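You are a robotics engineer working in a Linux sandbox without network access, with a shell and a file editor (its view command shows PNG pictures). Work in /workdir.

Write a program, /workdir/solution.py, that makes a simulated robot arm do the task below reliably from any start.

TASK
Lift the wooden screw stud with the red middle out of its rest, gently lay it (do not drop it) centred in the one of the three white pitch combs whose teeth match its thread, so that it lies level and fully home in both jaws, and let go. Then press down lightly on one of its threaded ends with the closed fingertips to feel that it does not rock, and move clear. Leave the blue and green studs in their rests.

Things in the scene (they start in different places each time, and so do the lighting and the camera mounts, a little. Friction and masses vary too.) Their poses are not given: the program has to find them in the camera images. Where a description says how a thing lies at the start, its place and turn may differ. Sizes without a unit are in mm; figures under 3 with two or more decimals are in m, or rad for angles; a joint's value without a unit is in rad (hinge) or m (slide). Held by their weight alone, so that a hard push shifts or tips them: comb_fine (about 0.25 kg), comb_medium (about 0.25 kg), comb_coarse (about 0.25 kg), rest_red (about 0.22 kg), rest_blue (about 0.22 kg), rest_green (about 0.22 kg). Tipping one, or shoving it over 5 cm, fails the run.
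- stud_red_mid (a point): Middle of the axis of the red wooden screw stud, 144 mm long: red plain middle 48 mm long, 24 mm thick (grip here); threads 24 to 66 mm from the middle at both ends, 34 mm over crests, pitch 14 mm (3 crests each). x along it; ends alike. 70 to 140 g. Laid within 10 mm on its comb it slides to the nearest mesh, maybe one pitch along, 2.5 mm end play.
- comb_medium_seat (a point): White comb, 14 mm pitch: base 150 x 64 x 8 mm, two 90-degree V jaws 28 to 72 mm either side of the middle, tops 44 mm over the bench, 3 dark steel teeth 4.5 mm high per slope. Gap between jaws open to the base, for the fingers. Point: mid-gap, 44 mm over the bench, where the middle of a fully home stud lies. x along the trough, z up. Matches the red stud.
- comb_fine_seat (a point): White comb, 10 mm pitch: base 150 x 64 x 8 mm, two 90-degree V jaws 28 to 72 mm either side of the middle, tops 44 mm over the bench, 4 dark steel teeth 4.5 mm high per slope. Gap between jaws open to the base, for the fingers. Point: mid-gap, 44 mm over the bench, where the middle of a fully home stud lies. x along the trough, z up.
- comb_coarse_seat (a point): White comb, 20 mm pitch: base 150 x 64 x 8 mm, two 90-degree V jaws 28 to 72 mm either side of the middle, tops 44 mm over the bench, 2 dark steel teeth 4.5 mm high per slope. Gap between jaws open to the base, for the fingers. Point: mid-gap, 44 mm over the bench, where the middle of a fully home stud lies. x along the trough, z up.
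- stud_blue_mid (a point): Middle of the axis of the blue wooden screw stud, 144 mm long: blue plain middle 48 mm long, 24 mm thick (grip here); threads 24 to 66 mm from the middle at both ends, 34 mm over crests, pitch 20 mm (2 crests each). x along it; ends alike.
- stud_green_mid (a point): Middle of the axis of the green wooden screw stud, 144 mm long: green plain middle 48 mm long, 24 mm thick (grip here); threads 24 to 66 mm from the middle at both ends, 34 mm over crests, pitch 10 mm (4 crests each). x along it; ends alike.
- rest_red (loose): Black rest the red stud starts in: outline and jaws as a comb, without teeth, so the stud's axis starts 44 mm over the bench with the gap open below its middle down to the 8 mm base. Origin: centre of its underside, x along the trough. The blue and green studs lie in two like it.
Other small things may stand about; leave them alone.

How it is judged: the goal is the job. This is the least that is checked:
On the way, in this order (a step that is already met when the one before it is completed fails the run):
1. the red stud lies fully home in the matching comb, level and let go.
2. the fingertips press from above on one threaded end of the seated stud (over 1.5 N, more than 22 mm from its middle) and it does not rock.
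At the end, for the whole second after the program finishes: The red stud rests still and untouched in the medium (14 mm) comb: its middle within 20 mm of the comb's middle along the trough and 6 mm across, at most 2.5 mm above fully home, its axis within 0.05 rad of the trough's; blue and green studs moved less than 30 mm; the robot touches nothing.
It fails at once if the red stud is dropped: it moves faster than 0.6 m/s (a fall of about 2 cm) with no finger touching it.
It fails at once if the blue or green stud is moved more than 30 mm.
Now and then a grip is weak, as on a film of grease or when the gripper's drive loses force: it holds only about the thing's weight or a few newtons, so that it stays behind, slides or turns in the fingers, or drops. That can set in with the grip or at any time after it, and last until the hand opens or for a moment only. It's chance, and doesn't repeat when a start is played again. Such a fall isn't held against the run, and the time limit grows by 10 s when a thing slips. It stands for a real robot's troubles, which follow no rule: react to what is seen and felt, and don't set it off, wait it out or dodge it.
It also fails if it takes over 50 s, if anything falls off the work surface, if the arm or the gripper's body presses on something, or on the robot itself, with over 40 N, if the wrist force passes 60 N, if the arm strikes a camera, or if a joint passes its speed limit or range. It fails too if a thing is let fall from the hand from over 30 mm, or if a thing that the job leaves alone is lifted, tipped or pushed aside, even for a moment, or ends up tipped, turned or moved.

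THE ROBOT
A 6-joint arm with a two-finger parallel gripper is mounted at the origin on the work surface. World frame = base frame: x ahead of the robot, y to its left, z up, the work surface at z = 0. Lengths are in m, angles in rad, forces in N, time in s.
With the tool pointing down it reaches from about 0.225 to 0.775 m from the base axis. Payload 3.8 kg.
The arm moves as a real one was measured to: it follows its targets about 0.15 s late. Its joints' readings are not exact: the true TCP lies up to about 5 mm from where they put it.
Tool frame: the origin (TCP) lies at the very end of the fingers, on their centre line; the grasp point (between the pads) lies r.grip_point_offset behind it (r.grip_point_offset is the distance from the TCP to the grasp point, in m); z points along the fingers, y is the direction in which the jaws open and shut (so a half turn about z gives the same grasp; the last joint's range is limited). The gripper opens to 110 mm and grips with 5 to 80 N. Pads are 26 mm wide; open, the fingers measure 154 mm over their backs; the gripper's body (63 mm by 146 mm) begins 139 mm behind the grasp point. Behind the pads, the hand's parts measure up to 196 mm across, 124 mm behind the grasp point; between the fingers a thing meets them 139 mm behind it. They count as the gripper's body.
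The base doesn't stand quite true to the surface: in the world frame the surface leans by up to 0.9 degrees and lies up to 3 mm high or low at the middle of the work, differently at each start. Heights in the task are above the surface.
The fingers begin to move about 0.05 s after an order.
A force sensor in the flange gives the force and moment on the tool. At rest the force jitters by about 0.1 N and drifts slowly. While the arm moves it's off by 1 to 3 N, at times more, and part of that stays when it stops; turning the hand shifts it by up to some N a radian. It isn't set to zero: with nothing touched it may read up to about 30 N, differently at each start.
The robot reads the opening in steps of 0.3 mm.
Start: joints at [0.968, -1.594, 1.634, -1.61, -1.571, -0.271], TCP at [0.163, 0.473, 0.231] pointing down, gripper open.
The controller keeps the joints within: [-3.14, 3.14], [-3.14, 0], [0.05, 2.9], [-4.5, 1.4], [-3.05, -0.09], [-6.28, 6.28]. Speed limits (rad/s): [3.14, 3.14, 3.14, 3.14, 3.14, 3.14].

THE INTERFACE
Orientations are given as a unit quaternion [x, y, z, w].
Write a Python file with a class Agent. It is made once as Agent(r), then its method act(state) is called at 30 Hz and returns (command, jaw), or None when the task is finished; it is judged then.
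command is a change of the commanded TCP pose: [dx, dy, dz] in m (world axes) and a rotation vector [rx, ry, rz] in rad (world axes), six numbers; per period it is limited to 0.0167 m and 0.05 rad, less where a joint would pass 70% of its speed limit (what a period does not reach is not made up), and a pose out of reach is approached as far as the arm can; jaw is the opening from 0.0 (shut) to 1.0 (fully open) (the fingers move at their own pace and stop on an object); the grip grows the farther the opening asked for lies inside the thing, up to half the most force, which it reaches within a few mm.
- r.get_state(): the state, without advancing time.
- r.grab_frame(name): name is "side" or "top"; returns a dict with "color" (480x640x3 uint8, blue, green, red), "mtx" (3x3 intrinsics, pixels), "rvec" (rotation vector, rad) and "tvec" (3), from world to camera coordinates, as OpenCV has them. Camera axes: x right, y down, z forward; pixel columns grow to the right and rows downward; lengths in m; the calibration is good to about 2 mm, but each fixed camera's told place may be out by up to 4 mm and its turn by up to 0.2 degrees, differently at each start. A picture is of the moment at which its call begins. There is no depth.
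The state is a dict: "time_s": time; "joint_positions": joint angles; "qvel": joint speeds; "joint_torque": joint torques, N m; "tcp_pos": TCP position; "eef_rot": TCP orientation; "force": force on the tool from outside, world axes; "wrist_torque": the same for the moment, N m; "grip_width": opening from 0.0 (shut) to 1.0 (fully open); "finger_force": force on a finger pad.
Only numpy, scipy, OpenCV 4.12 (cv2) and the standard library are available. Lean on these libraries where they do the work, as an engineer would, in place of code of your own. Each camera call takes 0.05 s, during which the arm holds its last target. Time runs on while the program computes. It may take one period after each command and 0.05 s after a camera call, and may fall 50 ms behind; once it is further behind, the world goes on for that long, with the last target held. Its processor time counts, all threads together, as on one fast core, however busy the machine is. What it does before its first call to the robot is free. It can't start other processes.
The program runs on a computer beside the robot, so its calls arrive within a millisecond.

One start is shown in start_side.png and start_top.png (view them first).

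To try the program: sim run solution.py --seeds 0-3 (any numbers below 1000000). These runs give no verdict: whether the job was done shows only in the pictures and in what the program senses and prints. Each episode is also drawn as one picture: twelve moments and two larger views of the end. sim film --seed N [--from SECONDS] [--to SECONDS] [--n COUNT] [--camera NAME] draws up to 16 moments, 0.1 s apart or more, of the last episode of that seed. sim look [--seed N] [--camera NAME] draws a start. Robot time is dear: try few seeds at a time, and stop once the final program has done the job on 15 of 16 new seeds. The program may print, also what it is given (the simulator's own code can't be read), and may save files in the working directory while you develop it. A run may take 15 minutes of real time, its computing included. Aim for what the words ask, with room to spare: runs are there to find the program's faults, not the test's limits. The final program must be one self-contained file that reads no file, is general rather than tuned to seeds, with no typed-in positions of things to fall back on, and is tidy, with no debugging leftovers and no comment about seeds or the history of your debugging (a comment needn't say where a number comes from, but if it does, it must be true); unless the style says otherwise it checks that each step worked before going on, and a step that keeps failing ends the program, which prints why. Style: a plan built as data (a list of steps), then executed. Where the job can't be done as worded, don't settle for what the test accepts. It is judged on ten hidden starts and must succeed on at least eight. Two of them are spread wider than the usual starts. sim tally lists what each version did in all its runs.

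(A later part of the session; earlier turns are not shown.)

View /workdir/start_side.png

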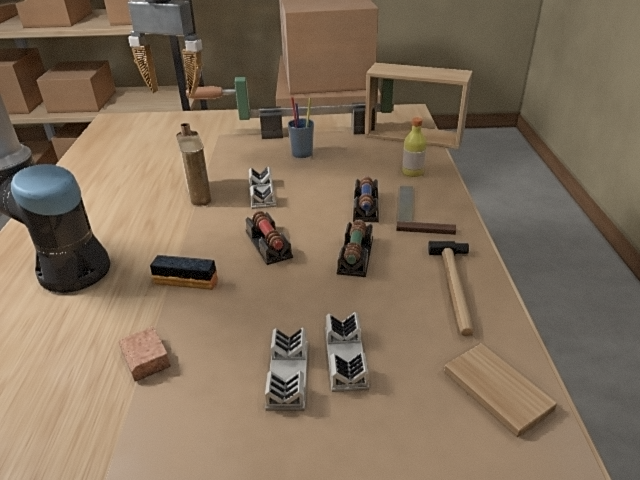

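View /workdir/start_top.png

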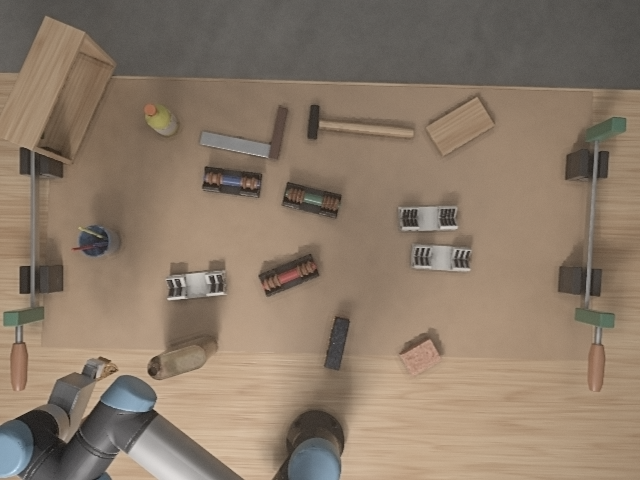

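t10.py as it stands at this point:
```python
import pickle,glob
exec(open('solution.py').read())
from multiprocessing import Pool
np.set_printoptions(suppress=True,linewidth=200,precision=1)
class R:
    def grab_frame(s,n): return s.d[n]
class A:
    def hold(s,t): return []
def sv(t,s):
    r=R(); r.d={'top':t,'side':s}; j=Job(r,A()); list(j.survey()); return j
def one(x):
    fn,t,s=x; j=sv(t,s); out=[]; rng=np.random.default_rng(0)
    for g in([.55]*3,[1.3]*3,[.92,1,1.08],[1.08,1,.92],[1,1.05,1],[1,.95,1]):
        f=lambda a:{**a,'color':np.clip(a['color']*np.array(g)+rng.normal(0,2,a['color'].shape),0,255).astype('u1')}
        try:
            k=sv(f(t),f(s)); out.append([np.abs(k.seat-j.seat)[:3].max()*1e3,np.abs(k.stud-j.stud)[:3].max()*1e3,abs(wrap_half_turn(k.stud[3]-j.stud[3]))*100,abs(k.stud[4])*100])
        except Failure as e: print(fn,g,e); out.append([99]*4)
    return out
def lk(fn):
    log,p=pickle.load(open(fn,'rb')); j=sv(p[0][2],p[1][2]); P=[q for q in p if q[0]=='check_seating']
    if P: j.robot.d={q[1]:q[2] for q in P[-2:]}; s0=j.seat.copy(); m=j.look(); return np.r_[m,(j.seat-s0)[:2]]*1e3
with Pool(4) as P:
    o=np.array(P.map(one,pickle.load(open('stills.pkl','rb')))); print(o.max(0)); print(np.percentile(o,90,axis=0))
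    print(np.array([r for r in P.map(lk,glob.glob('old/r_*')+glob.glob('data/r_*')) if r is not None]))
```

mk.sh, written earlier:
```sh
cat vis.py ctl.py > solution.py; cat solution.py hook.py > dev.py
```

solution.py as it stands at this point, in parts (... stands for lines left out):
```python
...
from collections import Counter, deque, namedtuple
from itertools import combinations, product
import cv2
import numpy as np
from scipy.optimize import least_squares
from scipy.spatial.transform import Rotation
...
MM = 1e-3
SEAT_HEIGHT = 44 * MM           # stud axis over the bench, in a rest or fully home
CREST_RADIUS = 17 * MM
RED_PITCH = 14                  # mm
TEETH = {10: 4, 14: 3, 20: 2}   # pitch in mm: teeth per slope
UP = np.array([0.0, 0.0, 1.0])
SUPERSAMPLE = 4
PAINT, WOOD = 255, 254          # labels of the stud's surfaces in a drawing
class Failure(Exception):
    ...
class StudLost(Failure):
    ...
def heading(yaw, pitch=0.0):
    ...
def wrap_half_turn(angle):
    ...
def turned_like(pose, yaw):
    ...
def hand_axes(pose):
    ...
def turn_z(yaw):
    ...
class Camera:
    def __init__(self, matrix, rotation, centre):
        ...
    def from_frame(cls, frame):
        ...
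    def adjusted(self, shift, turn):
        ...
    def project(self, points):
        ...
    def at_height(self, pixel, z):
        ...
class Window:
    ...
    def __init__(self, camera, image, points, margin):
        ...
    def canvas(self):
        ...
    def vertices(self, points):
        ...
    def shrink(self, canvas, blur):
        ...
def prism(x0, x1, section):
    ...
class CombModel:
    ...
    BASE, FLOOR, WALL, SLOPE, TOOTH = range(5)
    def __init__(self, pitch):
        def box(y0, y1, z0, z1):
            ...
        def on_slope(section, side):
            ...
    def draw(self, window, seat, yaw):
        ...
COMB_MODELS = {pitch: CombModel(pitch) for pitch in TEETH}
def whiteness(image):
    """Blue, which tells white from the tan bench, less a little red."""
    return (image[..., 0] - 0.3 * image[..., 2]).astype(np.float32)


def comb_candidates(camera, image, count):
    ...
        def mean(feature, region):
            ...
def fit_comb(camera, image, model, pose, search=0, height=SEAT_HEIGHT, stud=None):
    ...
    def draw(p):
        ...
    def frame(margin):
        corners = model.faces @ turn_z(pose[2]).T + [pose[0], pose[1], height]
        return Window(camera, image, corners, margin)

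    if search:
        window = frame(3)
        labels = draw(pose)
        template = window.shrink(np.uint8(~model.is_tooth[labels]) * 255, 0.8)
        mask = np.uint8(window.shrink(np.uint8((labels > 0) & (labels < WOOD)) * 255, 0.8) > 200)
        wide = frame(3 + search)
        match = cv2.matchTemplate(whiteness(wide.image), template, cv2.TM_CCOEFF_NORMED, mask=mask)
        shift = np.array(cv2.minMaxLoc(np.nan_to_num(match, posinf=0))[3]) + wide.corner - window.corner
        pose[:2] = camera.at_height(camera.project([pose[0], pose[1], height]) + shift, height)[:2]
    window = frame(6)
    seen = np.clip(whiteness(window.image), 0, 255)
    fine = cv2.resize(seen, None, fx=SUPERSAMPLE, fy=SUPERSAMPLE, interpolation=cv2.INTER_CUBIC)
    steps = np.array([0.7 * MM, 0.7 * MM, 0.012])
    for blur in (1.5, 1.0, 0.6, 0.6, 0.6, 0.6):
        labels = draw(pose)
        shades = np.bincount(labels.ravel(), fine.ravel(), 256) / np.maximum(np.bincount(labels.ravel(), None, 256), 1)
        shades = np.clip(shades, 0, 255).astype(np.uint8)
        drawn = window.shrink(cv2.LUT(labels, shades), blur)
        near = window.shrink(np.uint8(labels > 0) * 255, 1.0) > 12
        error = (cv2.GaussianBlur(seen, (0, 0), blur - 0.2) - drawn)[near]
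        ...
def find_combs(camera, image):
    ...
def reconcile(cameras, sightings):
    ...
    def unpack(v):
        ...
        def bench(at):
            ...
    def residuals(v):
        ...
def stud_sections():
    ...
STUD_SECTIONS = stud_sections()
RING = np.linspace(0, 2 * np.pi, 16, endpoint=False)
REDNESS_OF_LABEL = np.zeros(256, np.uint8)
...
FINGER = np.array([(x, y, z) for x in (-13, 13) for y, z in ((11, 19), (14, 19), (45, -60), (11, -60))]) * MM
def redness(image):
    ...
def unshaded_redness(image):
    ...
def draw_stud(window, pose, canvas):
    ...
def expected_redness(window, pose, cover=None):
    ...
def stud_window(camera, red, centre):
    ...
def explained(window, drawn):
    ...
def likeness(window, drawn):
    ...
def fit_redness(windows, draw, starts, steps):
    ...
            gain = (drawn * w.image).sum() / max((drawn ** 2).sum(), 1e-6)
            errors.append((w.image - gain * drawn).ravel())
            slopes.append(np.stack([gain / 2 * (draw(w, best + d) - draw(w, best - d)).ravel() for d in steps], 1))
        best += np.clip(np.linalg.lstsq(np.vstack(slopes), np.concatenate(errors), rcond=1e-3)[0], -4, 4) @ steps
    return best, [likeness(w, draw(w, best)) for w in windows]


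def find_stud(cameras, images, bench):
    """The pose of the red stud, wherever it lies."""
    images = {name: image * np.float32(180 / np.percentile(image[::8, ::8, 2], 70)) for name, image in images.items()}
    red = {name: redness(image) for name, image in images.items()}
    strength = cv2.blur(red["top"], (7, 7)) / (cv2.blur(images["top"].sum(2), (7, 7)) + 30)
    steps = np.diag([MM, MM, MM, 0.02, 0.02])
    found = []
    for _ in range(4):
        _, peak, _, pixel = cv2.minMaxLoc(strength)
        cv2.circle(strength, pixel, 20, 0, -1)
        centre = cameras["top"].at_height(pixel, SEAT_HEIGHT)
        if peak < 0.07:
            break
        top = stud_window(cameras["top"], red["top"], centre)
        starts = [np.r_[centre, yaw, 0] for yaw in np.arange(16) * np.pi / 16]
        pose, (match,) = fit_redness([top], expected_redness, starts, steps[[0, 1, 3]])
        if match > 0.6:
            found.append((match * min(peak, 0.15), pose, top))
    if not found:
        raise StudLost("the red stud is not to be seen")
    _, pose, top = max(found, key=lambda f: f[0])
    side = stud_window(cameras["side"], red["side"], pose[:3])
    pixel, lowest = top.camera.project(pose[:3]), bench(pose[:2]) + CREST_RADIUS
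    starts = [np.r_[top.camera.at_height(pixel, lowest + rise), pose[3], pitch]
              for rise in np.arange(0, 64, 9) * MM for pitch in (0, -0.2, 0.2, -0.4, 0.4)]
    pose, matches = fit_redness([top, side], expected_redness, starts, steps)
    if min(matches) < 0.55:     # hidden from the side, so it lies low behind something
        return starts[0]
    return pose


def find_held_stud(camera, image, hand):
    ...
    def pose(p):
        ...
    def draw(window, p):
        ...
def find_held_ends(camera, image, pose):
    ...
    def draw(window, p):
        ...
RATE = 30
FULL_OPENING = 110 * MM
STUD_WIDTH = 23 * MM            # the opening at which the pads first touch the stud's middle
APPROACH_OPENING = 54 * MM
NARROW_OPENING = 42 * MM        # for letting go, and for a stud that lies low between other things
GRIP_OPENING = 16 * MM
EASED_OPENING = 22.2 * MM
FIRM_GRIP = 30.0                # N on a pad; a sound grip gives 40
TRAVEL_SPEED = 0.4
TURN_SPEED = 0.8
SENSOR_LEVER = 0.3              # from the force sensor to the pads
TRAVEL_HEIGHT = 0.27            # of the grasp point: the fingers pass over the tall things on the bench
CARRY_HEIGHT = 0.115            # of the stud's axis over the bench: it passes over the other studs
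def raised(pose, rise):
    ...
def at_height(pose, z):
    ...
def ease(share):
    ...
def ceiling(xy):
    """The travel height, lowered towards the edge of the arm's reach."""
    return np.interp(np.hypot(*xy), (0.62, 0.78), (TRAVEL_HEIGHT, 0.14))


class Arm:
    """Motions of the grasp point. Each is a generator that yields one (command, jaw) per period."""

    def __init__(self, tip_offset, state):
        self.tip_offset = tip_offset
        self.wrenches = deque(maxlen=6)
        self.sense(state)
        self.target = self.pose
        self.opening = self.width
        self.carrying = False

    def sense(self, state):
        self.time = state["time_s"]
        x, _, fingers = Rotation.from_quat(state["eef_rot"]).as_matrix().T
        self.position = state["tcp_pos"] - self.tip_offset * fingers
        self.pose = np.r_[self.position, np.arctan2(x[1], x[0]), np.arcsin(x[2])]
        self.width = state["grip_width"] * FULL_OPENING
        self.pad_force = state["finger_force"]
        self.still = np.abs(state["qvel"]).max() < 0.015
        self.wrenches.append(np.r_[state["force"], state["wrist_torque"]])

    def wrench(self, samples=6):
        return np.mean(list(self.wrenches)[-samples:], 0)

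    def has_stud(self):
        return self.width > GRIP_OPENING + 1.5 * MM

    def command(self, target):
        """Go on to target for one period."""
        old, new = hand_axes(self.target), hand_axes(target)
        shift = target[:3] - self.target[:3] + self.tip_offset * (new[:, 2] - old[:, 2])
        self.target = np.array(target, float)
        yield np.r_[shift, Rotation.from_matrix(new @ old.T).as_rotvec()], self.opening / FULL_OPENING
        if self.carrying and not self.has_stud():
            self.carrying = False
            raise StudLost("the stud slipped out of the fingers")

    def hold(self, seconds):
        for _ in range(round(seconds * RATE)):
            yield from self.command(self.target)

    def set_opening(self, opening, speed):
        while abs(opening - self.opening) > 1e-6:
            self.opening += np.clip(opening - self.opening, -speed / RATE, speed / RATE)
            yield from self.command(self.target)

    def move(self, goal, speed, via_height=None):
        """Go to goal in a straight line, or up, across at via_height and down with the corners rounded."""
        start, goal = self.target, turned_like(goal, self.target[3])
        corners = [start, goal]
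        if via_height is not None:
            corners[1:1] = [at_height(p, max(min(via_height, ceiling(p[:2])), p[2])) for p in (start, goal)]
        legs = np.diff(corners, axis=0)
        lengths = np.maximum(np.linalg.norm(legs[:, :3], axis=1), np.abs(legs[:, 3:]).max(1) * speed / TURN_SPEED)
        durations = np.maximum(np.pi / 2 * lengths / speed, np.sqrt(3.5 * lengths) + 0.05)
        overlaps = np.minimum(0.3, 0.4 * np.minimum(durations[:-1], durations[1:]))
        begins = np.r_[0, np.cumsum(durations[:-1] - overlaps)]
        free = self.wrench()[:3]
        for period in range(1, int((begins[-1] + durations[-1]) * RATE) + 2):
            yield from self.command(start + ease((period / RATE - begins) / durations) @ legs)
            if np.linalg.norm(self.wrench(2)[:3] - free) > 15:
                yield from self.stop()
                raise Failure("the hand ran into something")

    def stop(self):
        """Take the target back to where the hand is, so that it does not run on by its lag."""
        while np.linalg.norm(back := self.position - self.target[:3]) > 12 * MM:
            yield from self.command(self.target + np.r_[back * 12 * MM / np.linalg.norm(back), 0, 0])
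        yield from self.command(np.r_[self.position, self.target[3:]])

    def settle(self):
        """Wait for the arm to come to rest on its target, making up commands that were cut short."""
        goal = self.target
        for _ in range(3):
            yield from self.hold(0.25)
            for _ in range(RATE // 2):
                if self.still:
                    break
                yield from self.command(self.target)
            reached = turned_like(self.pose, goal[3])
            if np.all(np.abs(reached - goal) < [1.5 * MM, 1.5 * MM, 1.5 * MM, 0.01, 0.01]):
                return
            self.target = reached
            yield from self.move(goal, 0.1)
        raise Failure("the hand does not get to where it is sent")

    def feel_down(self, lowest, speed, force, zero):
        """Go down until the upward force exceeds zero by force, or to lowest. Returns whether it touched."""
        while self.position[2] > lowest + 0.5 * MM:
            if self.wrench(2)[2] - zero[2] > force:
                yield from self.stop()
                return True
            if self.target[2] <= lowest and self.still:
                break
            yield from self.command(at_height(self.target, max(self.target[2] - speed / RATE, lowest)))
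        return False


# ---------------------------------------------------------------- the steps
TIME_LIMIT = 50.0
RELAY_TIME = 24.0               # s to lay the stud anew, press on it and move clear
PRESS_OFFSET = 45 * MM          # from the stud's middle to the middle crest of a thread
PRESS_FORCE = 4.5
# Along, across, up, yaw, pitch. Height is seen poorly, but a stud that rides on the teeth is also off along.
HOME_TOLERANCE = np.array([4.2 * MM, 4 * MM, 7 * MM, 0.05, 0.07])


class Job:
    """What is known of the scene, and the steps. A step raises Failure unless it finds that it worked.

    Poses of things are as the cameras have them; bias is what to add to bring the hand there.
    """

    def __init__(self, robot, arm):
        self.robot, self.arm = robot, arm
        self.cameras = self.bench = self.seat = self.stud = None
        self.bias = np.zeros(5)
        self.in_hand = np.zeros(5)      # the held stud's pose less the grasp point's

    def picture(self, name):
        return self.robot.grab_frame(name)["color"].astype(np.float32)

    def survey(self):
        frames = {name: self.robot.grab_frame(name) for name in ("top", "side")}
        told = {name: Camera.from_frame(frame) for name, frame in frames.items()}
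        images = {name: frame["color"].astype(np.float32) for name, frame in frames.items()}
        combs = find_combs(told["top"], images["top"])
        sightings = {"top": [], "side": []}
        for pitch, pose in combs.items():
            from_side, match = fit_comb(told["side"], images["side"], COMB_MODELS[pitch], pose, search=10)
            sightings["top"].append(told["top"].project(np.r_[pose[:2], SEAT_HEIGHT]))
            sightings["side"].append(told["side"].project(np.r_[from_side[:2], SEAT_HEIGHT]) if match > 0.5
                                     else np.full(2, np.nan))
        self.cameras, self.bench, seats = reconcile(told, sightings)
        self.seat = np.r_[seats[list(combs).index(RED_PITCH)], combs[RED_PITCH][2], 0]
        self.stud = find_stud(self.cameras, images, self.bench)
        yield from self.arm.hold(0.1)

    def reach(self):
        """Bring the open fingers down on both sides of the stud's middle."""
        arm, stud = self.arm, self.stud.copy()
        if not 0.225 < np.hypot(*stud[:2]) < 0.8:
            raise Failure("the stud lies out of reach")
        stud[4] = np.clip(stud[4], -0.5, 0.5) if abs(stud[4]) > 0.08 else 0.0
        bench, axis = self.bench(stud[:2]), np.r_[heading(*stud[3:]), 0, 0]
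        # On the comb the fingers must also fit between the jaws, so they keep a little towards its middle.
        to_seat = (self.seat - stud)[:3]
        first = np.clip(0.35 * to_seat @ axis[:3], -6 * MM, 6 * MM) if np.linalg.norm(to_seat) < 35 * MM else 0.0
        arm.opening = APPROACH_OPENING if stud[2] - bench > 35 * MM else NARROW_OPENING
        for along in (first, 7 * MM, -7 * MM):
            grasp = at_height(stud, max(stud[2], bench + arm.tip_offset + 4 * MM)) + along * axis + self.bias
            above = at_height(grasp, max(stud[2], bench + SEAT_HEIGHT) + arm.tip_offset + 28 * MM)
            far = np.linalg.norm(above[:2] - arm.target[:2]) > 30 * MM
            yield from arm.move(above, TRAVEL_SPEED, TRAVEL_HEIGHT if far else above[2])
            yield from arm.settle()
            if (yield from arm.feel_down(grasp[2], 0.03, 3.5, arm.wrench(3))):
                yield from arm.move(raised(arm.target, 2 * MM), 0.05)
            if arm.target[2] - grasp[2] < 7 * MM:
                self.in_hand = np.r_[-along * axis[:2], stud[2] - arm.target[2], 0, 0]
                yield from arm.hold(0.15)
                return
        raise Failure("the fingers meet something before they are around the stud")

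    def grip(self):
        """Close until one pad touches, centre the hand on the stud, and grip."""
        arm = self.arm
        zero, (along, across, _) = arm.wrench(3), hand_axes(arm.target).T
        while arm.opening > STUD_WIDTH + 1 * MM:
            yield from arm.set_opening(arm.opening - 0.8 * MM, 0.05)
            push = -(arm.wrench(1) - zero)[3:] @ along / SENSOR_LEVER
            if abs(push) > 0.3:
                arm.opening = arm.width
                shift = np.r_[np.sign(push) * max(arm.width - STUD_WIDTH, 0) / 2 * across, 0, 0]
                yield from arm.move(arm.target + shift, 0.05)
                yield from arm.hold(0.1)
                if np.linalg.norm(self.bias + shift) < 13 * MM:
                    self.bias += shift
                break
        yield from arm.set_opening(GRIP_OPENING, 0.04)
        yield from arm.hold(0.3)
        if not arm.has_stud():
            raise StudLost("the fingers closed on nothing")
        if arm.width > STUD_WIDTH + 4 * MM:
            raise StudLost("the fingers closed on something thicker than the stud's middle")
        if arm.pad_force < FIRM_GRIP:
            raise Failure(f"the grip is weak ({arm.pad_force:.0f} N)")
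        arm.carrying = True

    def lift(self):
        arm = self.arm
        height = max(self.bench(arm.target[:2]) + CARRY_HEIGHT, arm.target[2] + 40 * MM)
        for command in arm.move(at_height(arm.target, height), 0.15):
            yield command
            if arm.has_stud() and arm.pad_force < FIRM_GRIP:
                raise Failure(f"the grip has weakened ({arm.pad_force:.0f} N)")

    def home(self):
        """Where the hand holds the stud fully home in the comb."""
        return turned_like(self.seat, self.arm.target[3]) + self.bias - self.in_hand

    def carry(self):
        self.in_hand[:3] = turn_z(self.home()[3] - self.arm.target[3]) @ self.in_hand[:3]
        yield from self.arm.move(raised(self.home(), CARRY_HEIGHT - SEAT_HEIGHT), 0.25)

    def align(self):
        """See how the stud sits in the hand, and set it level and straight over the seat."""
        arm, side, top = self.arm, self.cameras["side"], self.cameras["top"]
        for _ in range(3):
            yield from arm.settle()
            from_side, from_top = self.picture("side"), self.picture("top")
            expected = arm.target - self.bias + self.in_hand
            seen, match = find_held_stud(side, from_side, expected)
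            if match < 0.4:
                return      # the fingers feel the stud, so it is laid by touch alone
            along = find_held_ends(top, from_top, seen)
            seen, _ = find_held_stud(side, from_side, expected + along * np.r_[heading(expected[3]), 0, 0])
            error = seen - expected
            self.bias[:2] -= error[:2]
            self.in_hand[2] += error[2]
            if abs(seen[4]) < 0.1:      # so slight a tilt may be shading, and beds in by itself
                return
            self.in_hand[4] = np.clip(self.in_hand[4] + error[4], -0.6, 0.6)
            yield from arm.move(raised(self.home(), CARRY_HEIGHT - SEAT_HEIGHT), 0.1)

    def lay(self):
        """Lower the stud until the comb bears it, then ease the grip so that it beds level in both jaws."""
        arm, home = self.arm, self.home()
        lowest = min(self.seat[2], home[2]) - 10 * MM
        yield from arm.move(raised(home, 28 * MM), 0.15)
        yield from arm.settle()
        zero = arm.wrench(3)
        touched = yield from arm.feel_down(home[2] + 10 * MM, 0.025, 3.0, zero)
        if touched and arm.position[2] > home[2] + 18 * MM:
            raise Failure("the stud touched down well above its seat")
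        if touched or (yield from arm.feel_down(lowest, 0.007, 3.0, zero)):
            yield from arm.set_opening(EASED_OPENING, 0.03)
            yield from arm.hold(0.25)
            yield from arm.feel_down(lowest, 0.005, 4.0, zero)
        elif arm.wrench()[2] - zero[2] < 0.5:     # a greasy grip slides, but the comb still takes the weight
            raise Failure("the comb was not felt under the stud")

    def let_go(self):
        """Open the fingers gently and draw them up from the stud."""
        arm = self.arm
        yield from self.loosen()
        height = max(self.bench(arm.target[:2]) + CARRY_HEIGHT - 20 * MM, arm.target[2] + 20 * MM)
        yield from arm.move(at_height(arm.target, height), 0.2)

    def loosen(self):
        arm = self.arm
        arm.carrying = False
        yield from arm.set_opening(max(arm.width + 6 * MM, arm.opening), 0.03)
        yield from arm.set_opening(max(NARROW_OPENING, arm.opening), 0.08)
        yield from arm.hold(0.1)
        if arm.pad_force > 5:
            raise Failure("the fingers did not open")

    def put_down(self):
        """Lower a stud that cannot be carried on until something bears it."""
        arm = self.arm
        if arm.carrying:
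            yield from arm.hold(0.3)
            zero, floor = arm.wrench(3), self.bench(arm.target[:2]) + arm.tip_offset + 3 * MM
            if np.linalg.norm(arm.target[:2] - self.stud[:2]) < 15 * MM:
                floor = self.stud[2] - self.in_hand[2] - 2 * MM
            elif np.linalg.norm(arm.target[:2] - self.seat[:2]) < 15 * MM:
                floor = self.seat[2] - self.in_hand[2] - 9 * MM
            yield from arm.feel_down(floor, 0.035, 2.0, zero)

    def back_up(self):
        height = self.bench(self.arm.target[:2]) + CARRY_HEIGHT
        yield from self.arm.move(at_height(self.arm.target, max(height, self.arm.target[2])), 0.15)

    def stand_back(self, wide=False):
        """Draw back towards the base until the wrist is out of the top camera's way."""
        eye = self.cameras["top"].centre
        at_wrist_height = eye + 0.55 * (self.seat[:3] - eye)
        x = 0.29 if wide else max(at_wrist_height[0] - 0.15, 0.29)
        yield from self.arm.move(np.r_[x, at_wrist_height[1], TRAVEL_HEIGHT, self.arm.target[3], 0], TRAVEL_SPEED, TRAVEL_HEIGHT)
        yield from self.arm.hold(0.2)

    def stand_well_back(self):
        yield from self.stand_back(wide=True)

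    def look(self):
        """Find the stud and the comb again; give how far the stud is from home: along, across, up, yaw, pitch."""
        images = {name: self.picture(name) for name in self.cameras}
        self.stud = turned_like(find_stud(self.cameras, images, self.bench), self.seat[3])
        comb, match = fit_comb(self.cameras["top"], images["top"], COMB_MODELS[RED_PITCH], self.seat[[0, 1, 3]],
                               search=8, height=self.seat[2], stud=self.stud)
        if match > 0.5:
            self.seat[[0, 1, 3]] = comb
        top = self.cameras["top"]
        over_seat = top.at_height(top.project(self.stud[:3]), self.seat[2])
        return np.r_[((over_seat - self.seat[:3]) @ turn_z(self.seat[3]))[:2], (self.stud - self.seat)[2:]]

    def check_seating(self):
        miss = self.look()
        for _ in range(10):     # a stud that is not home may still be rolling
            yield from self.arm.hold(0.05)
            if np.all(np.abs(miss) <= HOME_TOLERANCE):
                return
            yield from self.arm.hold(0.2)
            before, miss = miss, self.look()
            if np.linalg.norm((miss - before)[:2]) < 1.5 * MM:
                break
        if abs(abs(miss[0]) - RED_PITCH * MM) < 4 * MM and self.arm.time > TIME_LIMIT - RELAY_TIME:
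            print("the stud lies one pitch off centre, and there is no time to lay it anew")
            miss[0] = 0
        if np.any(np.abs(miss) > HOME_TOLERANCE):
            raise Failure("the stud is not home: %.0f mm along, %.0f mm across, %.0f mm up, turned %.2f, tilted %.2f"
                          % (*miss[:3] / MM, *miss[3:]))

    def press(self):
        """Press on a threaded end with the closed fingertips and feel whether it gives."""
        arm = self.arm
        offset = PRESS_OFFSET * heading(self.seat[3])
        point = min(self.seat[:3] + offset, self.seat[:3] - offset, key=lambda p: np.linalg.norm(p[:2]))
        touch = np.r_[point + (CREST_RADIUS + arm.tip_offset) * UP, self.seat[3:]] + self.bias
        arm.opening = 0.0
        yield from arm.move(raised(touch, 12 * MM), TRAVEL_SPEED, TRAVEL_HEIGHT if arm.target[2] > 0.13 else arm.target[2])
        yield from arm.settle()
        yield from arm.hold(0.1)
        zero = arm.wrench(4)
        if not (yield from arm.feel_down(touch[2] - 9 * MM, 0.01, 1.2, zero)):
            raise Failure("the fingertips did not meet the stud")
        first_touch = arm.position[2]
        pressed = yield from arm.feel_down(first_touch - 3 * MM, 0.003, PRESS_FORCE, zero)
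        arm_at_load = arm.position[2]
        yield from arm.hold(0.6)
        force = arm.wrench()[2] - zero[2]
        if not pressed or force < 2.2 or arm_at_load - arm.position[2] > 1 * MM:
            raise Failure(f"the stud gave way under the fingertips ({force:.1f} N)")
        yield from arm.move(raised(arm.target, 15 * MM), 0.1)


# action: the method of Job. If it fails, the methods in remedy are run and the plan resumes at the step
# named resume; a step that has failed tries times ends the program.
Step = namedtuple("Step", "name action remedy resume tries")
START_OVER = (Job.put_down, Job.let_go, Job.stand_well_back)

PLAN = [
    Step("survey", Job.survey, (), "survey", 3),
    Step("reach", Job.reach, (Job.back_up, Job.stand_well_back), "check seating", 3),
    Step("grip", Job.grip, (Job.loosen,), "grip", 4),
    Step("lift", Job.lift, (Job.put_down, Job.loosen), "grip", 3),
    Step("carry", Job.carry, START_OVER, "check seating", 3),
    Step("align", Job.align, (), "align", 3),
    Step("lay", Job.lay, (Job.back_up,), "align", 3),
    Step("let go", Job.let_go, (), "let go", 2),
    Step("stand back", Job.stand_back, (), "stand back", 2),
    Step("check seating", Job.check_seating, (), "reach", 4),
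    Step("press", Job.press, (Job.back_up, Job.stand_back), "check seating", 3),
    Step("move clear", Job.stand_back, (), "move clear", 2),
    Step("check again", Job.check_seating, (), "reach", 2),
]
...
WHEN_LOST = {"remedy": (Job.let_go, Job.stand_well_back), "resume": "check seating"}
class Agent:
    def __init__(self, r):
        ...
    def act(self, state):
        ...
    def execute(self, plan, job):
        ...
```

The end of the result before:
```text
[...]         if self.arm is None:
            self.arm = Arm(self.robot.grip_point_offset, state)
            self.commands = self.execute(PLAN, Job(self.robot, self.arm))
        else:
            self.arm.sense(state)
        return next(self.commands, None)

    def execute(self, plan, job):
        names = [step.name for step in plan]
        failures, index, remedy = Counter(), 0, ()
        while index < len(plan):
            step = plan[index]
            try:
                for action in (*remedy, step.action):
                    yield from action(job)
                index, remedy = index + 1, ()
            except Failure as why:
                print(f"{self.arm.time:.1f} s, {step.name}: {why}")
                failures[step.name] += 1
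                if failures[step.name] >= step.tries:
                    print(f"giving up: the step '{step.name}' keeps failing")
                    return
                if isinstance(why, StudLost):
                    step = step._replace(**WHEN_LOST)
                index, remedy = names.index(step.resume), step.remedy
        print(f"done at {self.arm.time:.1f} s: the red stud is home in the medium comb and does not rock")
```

```bash
cd /workdir; python3 - <<'E'
def rep(a,b):
    global s
    assert a in s,a
    s=s.replace(a,b)
s=open('vis.py').read()
rep("""        error = (cv2.GaussianBlur(seen""","""        if near.sum() < 100:    # outside the picture
            return pose, 0.0
        error = (cv2.GaussianBlur(seen""")
rep('''def find_stud(cameras, images, bench):
    """The pose of the red stud, wherever it lies."""''','''def find_stud(cameras, images, bench, likely_height):
    """The pose of the red stud, wherever it lies; if it is hidden from the side, at likely_height(xy)."""''')
rep('''    pose, matches = fit_redness([top, side], expected_redness, starts, steps)
    if min(matches) < 0.55:     # hidden from the side, so it lies low behind something
        return starts[0]
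    return pose
''','''    from_both, matches = fit_redness([top, side], expected_redness, starts, steps)
    if min(matches) < 0.55:
        return np.r_[top.camera.at_height(pixel, likely_height(pose[:2])), pose[3:]]
    return from_both
''')
rep('''"""Blue, which tells white from the tan bench, less a little red."""''','''"""High on white, middling on the tan bench, low on the teeth."""''')
open('vis.py','w').write(s)
s=open('ctl.py').read()
rep("self.seat = self.stud = None","self.seat = self.rest = self.stud = None")
rep('''    def survey(self):
''','''    def likely_height(self, xy):
        """Of the stud's axis if it lies at xy: in its rest at first, later there, on the comb or on the bench."""
        borne = self.rest is None or min(np.linalg.norm(xy - p[:2]) for p in (self.rest, self.seat)) < 25 * MM
        return self.bench(xy) + (SEAT_HEIGHT if borne else CREST_RADIUS)

    def survey(self):
        """Find the three combs, square the two cameras by them, and find the red stud."""
''')
rep("self.stud = find_stud(self.cameras, images, self.bench)","self.rest = self.stud = find_stud(self.cameras, images, self.bench, self.likely_height)")
rep('''find_stud(self.cameras, images, self.bench), self.seat[3])
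        comb, match = fit_comb(self.cameras["top"], ''','''find_stud(self.cameras, images, self.bench, self.likely_height), self.seat[3])
        top = self.cameras["top"]
        comb, match = fit_comb(top, ''')
rep('''        top = self.cameras["top"]
        over_seat''','''        over_seat''')
rep("TRAVEL_HEIGHT if arm.target[2] > 0.13 else arm.target[2])","TRAVEL_HEIGHT)")
rep('''        yield from self.arm.move(np.r_[x, at_wrist_height[1], TRAVEL_HEIGHT, self.arm.target[3], 0], TRAVEL_SPEED, TRAVEL_HEIGHT)
''','''        goal = np.r_[x, at_wrist_height[1], TRAVEL_HEIGHT, self.arm.target[3], 0]
        yield from self.arm.move(goal, TRAVEL_SPEED, TRAVEL_HEIGHT)
''')
rep("arm_at_load","under_load")
rep('''    def lift(self):
''','''    def lift(self):
        """Lift the stud clear, but no further once the grip sags."""
''')
rep('''    def check_seating(self):
''','''    def check_seating(self):
        """See that the stud lies home in the middle of the comb."""
''')
rep("START_OVER = (Job.put_down, Job.let_go, Job.stand_well_back)\n","")
rep("START_OVER,","(Job.put_down, Job.let_go, Job.stand_well_back),")
rep('''# action: the method of Job. If it fails, the methods in remedy are run and the plan resumes at the step
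# named resume; a step that has failed tries times ends the program.''','''# ---------------------------------------------------------------- the plan
# If a step's action fails, the actions in its remedy are run and the plan goes on from the step named
# in resume. A step that has failed as many times as it has tries ends the program.''')
open('ctl.py','w').write(s)
E
sh mk.sh; awk 'length>120{print FNR}' solution.py; python3 t10.py | head -6; sim run solution.py --seeds 1000-1007 | grep -v drawn
```

```text
[[ 0.5  1.2  1.7  4.3]
 [ 0.4  0.8  0.7  3.4]
 [ 0.5  1.2  0.9  4.2]
 [ 0.1  0.9  0.9  3.7]
 [ 0.5  1.5  1.4  4.5]
 [ 0.1  4.9  2.2 11.9]]
seed 1000: ran (26.56 s, 1.02 s of it while the program computed)
  peaks (forces smoothed over 0.04 s; joint_speed as a share of its limit): {'wrist_N': 5.43, 'joint_speed': 0.31}
  printed:
    done at 25.3 s: the red stud is home in the medium comb and does not rock
seed 1001: ran (25.84 s, 1.11 s of it while the program computed)
  peaks (forces smoothed over 0.04 s; joint_speed as a share of its limit): {'wrist_N': 5.16, 'joint_speed': 0.31}
  printed:
    done at 24.5 s: the red stud is home in the medium comb and does not rock
seed 1002: ran (25.25 s, 1.88 s of it while the program computed)
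  peaks (forces smoothed over 0.04 s; joint_speed as a share of its limit): {'wrist_N': 6.09, 'joint_speed': 0.28}
  printed:
    done at 23.9 s: the red stud is home in the medium comb and does not rock
seed 1003: ran (26.61 s, 1.04 s of it while the program computed)
  peaks (forces smoothed over 0.04 s; joint_speed as a share of its limit): {'wrist_N': 4.51, 'joint_speed': 0.51}
  printed:
    7.1 s, grip: the grip is weak (21 N)
    done at 25.3 s: the red stud is home in the medium comb and does not rock
seed 1004: ran (29.39 s, 1.09 s of it while the program computed)
  peaks (forces smoothed over 0.04 s; joint_speed as a share of its limit): {'wrist_N': 4.91, 'joint_speed': 0.42}
  printed:
    9.3 s, grip: the grip is weak (17 N)
    done at 28.1 s: the red stud is home in the medium comb and does not rock
seed 1005: ran (27.77 s, 1.14 s of it while the program computed)
  peaks (forces smoothed over 0.04 s; joint_speed as a share of its limit): {'wrist_N': 5.39, 'joint_speed': 0.51}
  printed:
    done at 26.5 s: the red stud is home in the medium comb and does not rock
seed 1006: ran (28.6 s, 1.13 s of it while the program computed)
  peaks (forces smoothed over 0.04 s; joint_speed as a share of its limit): {'wrist_N': 4.98, 'joint_speed': 0.34}
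  printed:
    done at 27.3 s: the red stud is home in the medium comb and does not rock
seed 1007: ran (26.75 s, 1.15 s of it while the program computed)
  peaks (forces smoothed over 0.04 s; joint_speed as a share of its limit): {'wrist_N': 5.2, 'joint_speed': 0.39}
  printed:
    done at 25.4 s: the red stud is home in the medium comb and does not rock
8 run
```

```bash
cd /workdir; sim run solution.py --seeds 1008-1015 | grep -v drawn; python3 - <<'E'
import cv2,glob,numpy as np
T=[]
for s in range(1000,1016):
    a=cv2.imread(glob.glob(f'pics/film_*_{s}.png')[-1]); t=a[675+90:675+330,130:490].copy()
    t=cv2.resize(t,None,fx=1.38,fy=1.38,interpolation=2); cv2.putText(t,str(s),(5,20),0,.7,(0,0,255),2); T.append(t)
cv2.imwrite('z1.png',np.vstack([np.hstack(T[i*4:i*4+4]) for i in range(4)]))
E
```

View /workdir/z1.png

```text
seed 1008: ran (27.02 s, 1.28 s of it while the program computed)
  peaks (forces smoothed over 0.04 s; joint_speed as a share of its limit): {'wrist_N': 6.33, 'joint_speed': 0.4}
  printed:
    done at 25.7 s: the red stud is home in the medium comb and does not rock
seed 1009: ran (26.07 s, 1.23 s of it while the program computed)
  peaks (forces smoothed over 0.04 s; joint_speed as a share of its limit): {'wrist_N': 4.93, 'joint_speed': 0.47}
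  printed:
    done at 24.8 s: the red stud is home in the medium comb and does not rock
seed 1010: ran (26.57 s, 1.14 s of it while the program computed)
  peaks (forces smoothed over 0.04 s; joint_speed as a share of its limit): {'wrist_N': 5.03, 'joint_speed': 0.47}
  printed:
    done at 25.3 s: the red stud is home in the medium comb and does not rock
seed 1011: ran (27.76 s, 1.46 s of it while the program computed)
  peaks (forces smoothed over 0.04 s; joint_speed as a share of its limit): {'wrist_N': 5.13, 'joint_speed': 0.36}
  printed:
    done at 26.5 s: the red stud is home in the medium comb and does not rock
seed 1012: ran (26.32 s, 1.48 s of it while the program computed)
  peaks (forces smoothed over 0.04 s; joint_speed as a share of its limit): {'wrist_N': 5.55, 'joint_speed': 0.36}
  printed:
    done at 25.0 s: the red stud is home in the medium comb and does not rock
seed 1013: ran (26.95 s, 1.02 s of it while the program computed)
  peaks (forces smoothed over 0.04 s; joint_speed as a share of its limit): {'wrist_N': 5.0, 'joint_speed': 0.4}
  printed:
    done at 25.6 s: the red stud is home in the medium comb and does not rock
seed 1014: ran (25.89 s, 1.43 s of it while the program computed)
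  peaks (forces smoothed over 0.04 s; joint_speed as a share of its limit): {'wrist_N': 6.81, 'joint_speed': 0.28}
  printed:
    done at 24.6 s: the red stud is home in the medium comb and does not rock
seed 1015: ran (28.65 s, 1.12 s of it while the program computed)
  peaks (forces smoothed over 0.04 s; joint_speed as a share of its limit): {'wrist_N': 5.1, 'joint_speed': 0.53}
  printed:
    done at 27.4 s: the red stud is home in the medium comb and does not rock
8 run
```

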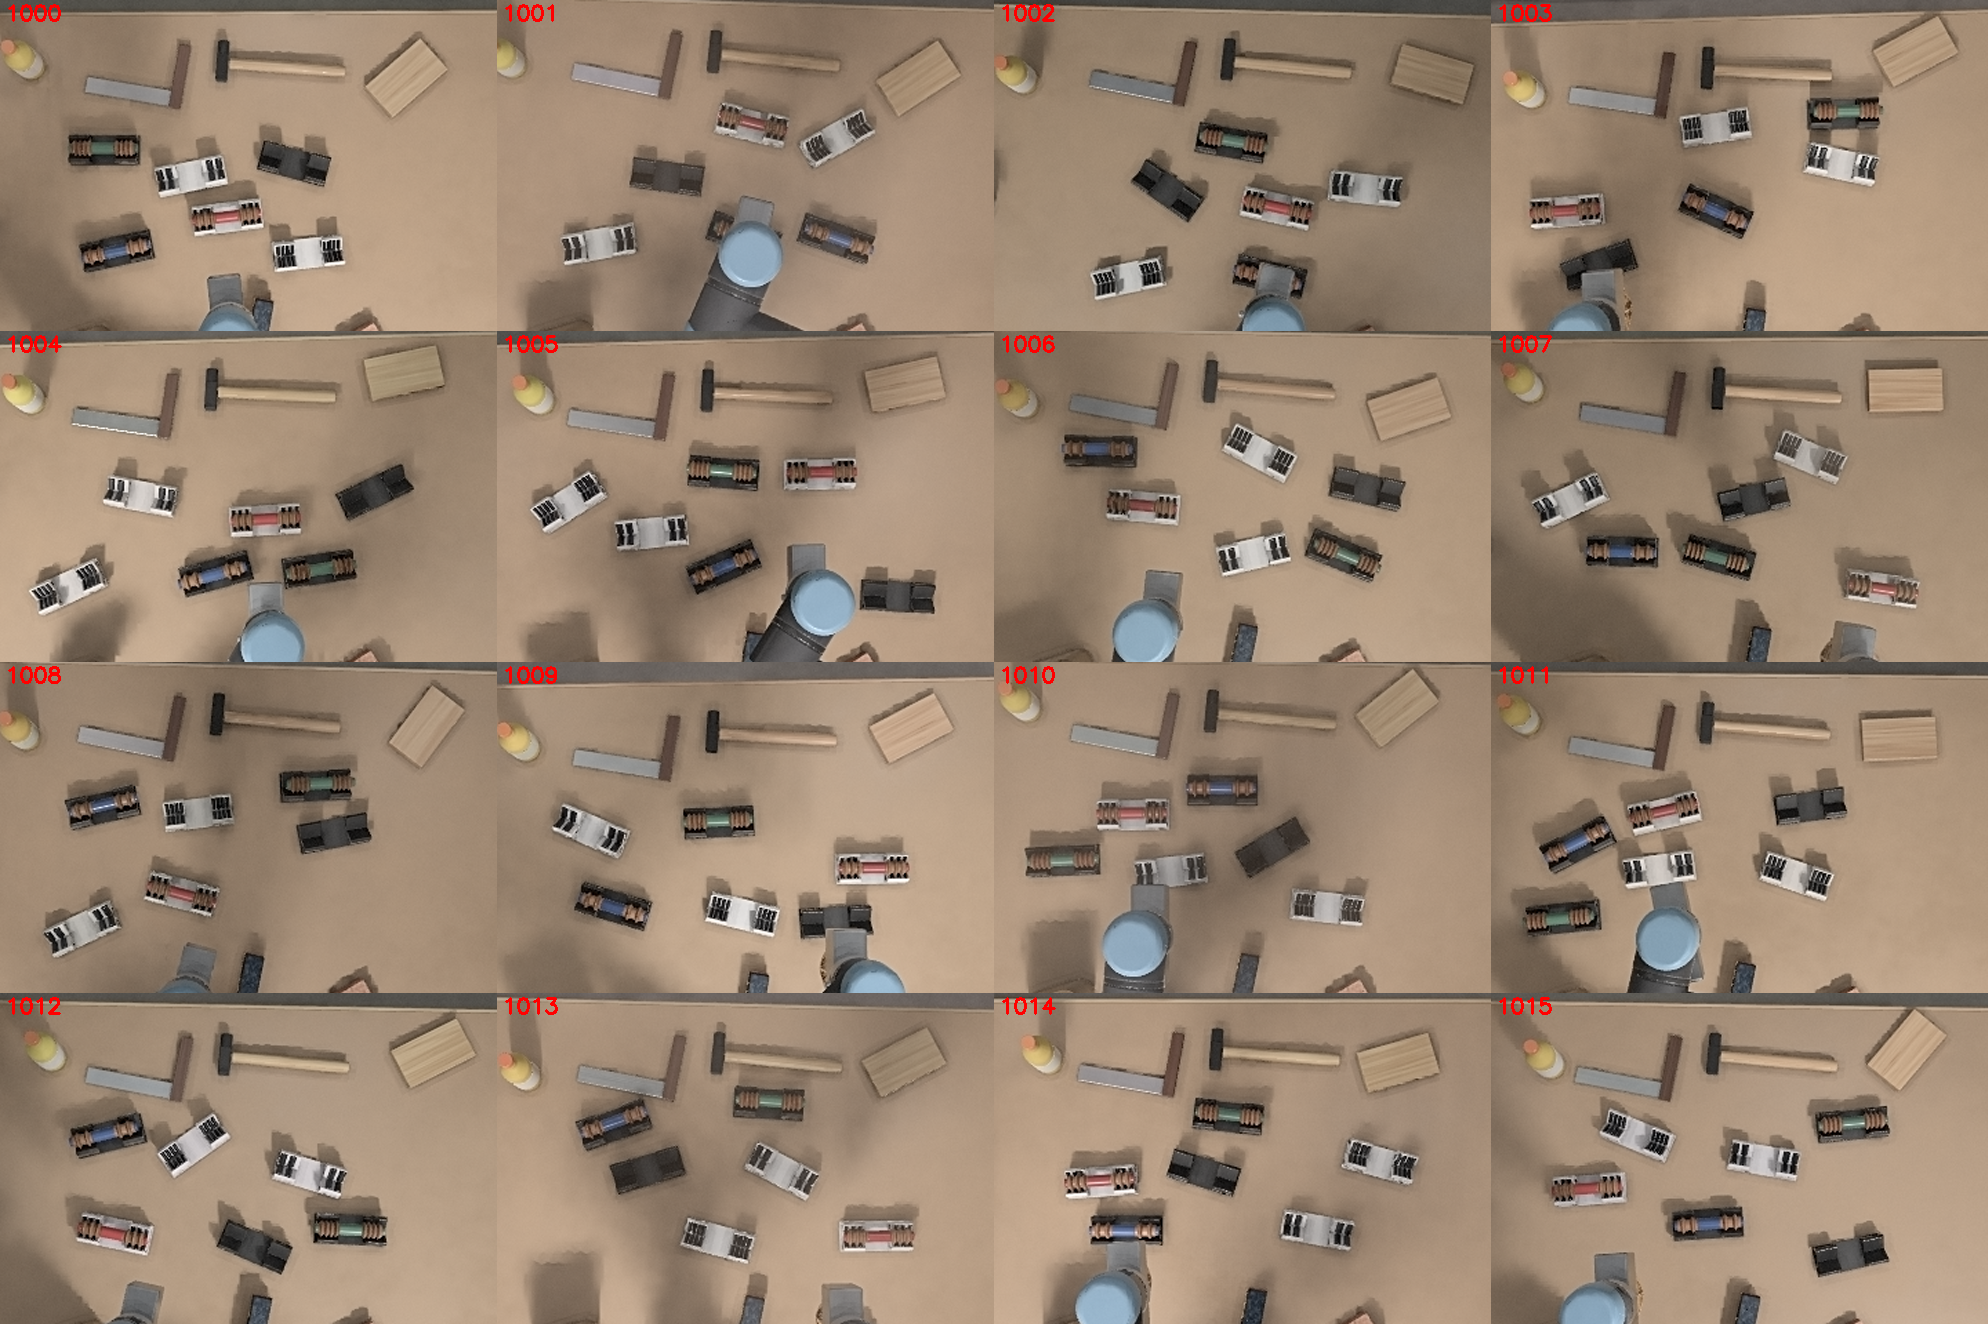

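```bash
cd /workdir; sim film --seed 1007 --from 13.5 --to 24 --n 12 --camera side; sim tally; mkdir -p dev; mv a.py b.py c.py f*.py t*.py z*.p* m* r_*.png exp.py cap.* stud0.py hook.py dev.py vis.py ctl.py *.pkl old data dev/ 2>/dev/null; ls; cp $(ls -t pics/*.png | head -1) dev/last.png
```

View /workdir/dev/last.png

```text
picture: /workdir/pics/part_0_1007.png
versions 1-4: 28 runs
version 5, fa.py: 1 runs, on seeds 0; peak wrist force 10 N, highest fall 2 mm, largest shift of a thing to be left alone 0 mm
version 6, fb.py: 1 runs, on seeds 9; peak wrist force 5 N, highest fall 0 mm, largest shift of a thing to be left alone 0 mm
version 7, fc.py: 1 runs, on seeds 6; peak wrist force 7 N, highest fall 0 mm, largest shift of a thing to be left alone 0 mm
version 8, dev.py: 8 runs, on seeds 100-107; peak wrist force 8 N, highest fall 1 mm, largest shift of a thing to be left alone 1 mm
version 9, fb.py: 1 runs, on seeds 9; peak wrist force 5 N, highest fall 0 mm, largest shift of a thing to be left alone 0 mm
version 10, dev.py: 12 runs, on seeds 200-211; peak wrist force 9 N, highest fall 1 mm, largest shift of a thing to be left alone 0 mm
version 11, fh.py: 8 runs, on seeds 1-2,101,106,200,206-207,209; peak wrist force 2 N, highest fall 0 mm, largest shift of a thing to be left alone 1 mm
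version 12, dev.py: 3 runs, on seeds 201,206,209; peak wrist force 7 N, highest fall 0 mm, largest shift of a thing to be left alone 0 mm
version 13, fc.py: 2 runs, on seeds 206-207; peak wrist force 6 N, highest fall 0 mm, largest shift of a thing to be left alone 0 mm
version 14, fa.py: 1 runs, on seeds 8; peak wrist force 8 N, highest fall 0 mm, largest shift of a thing to be left alone 0 mm
version 15, fb.py: 1 runs, on seeds 13; peak wrist force 6 N, highest fall 1 mm, largest shift of a thing to be left alone 0 mm
version 16, solution.py as it stands: 16 runs, on seeds 1000-1015; peak wrist force 7 N, highest fall 0 mm, largest shift of a thing to be left alone 0 mm
dev
pics
solution.py
start_side.png
start_top.png
```

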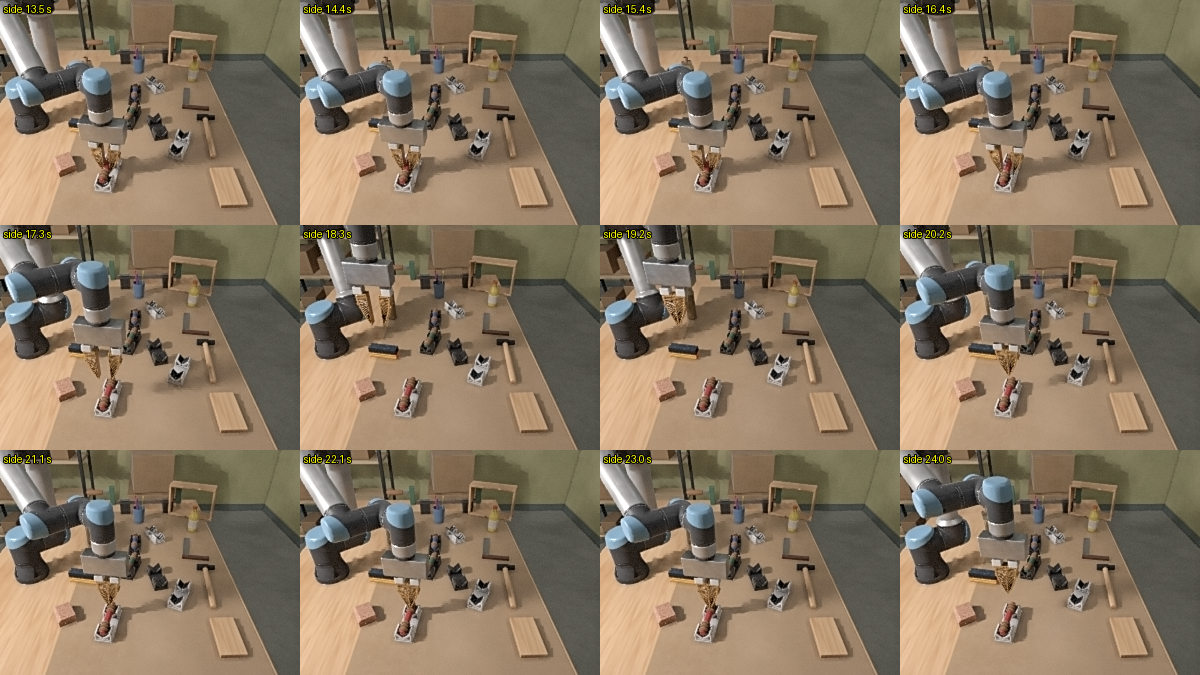

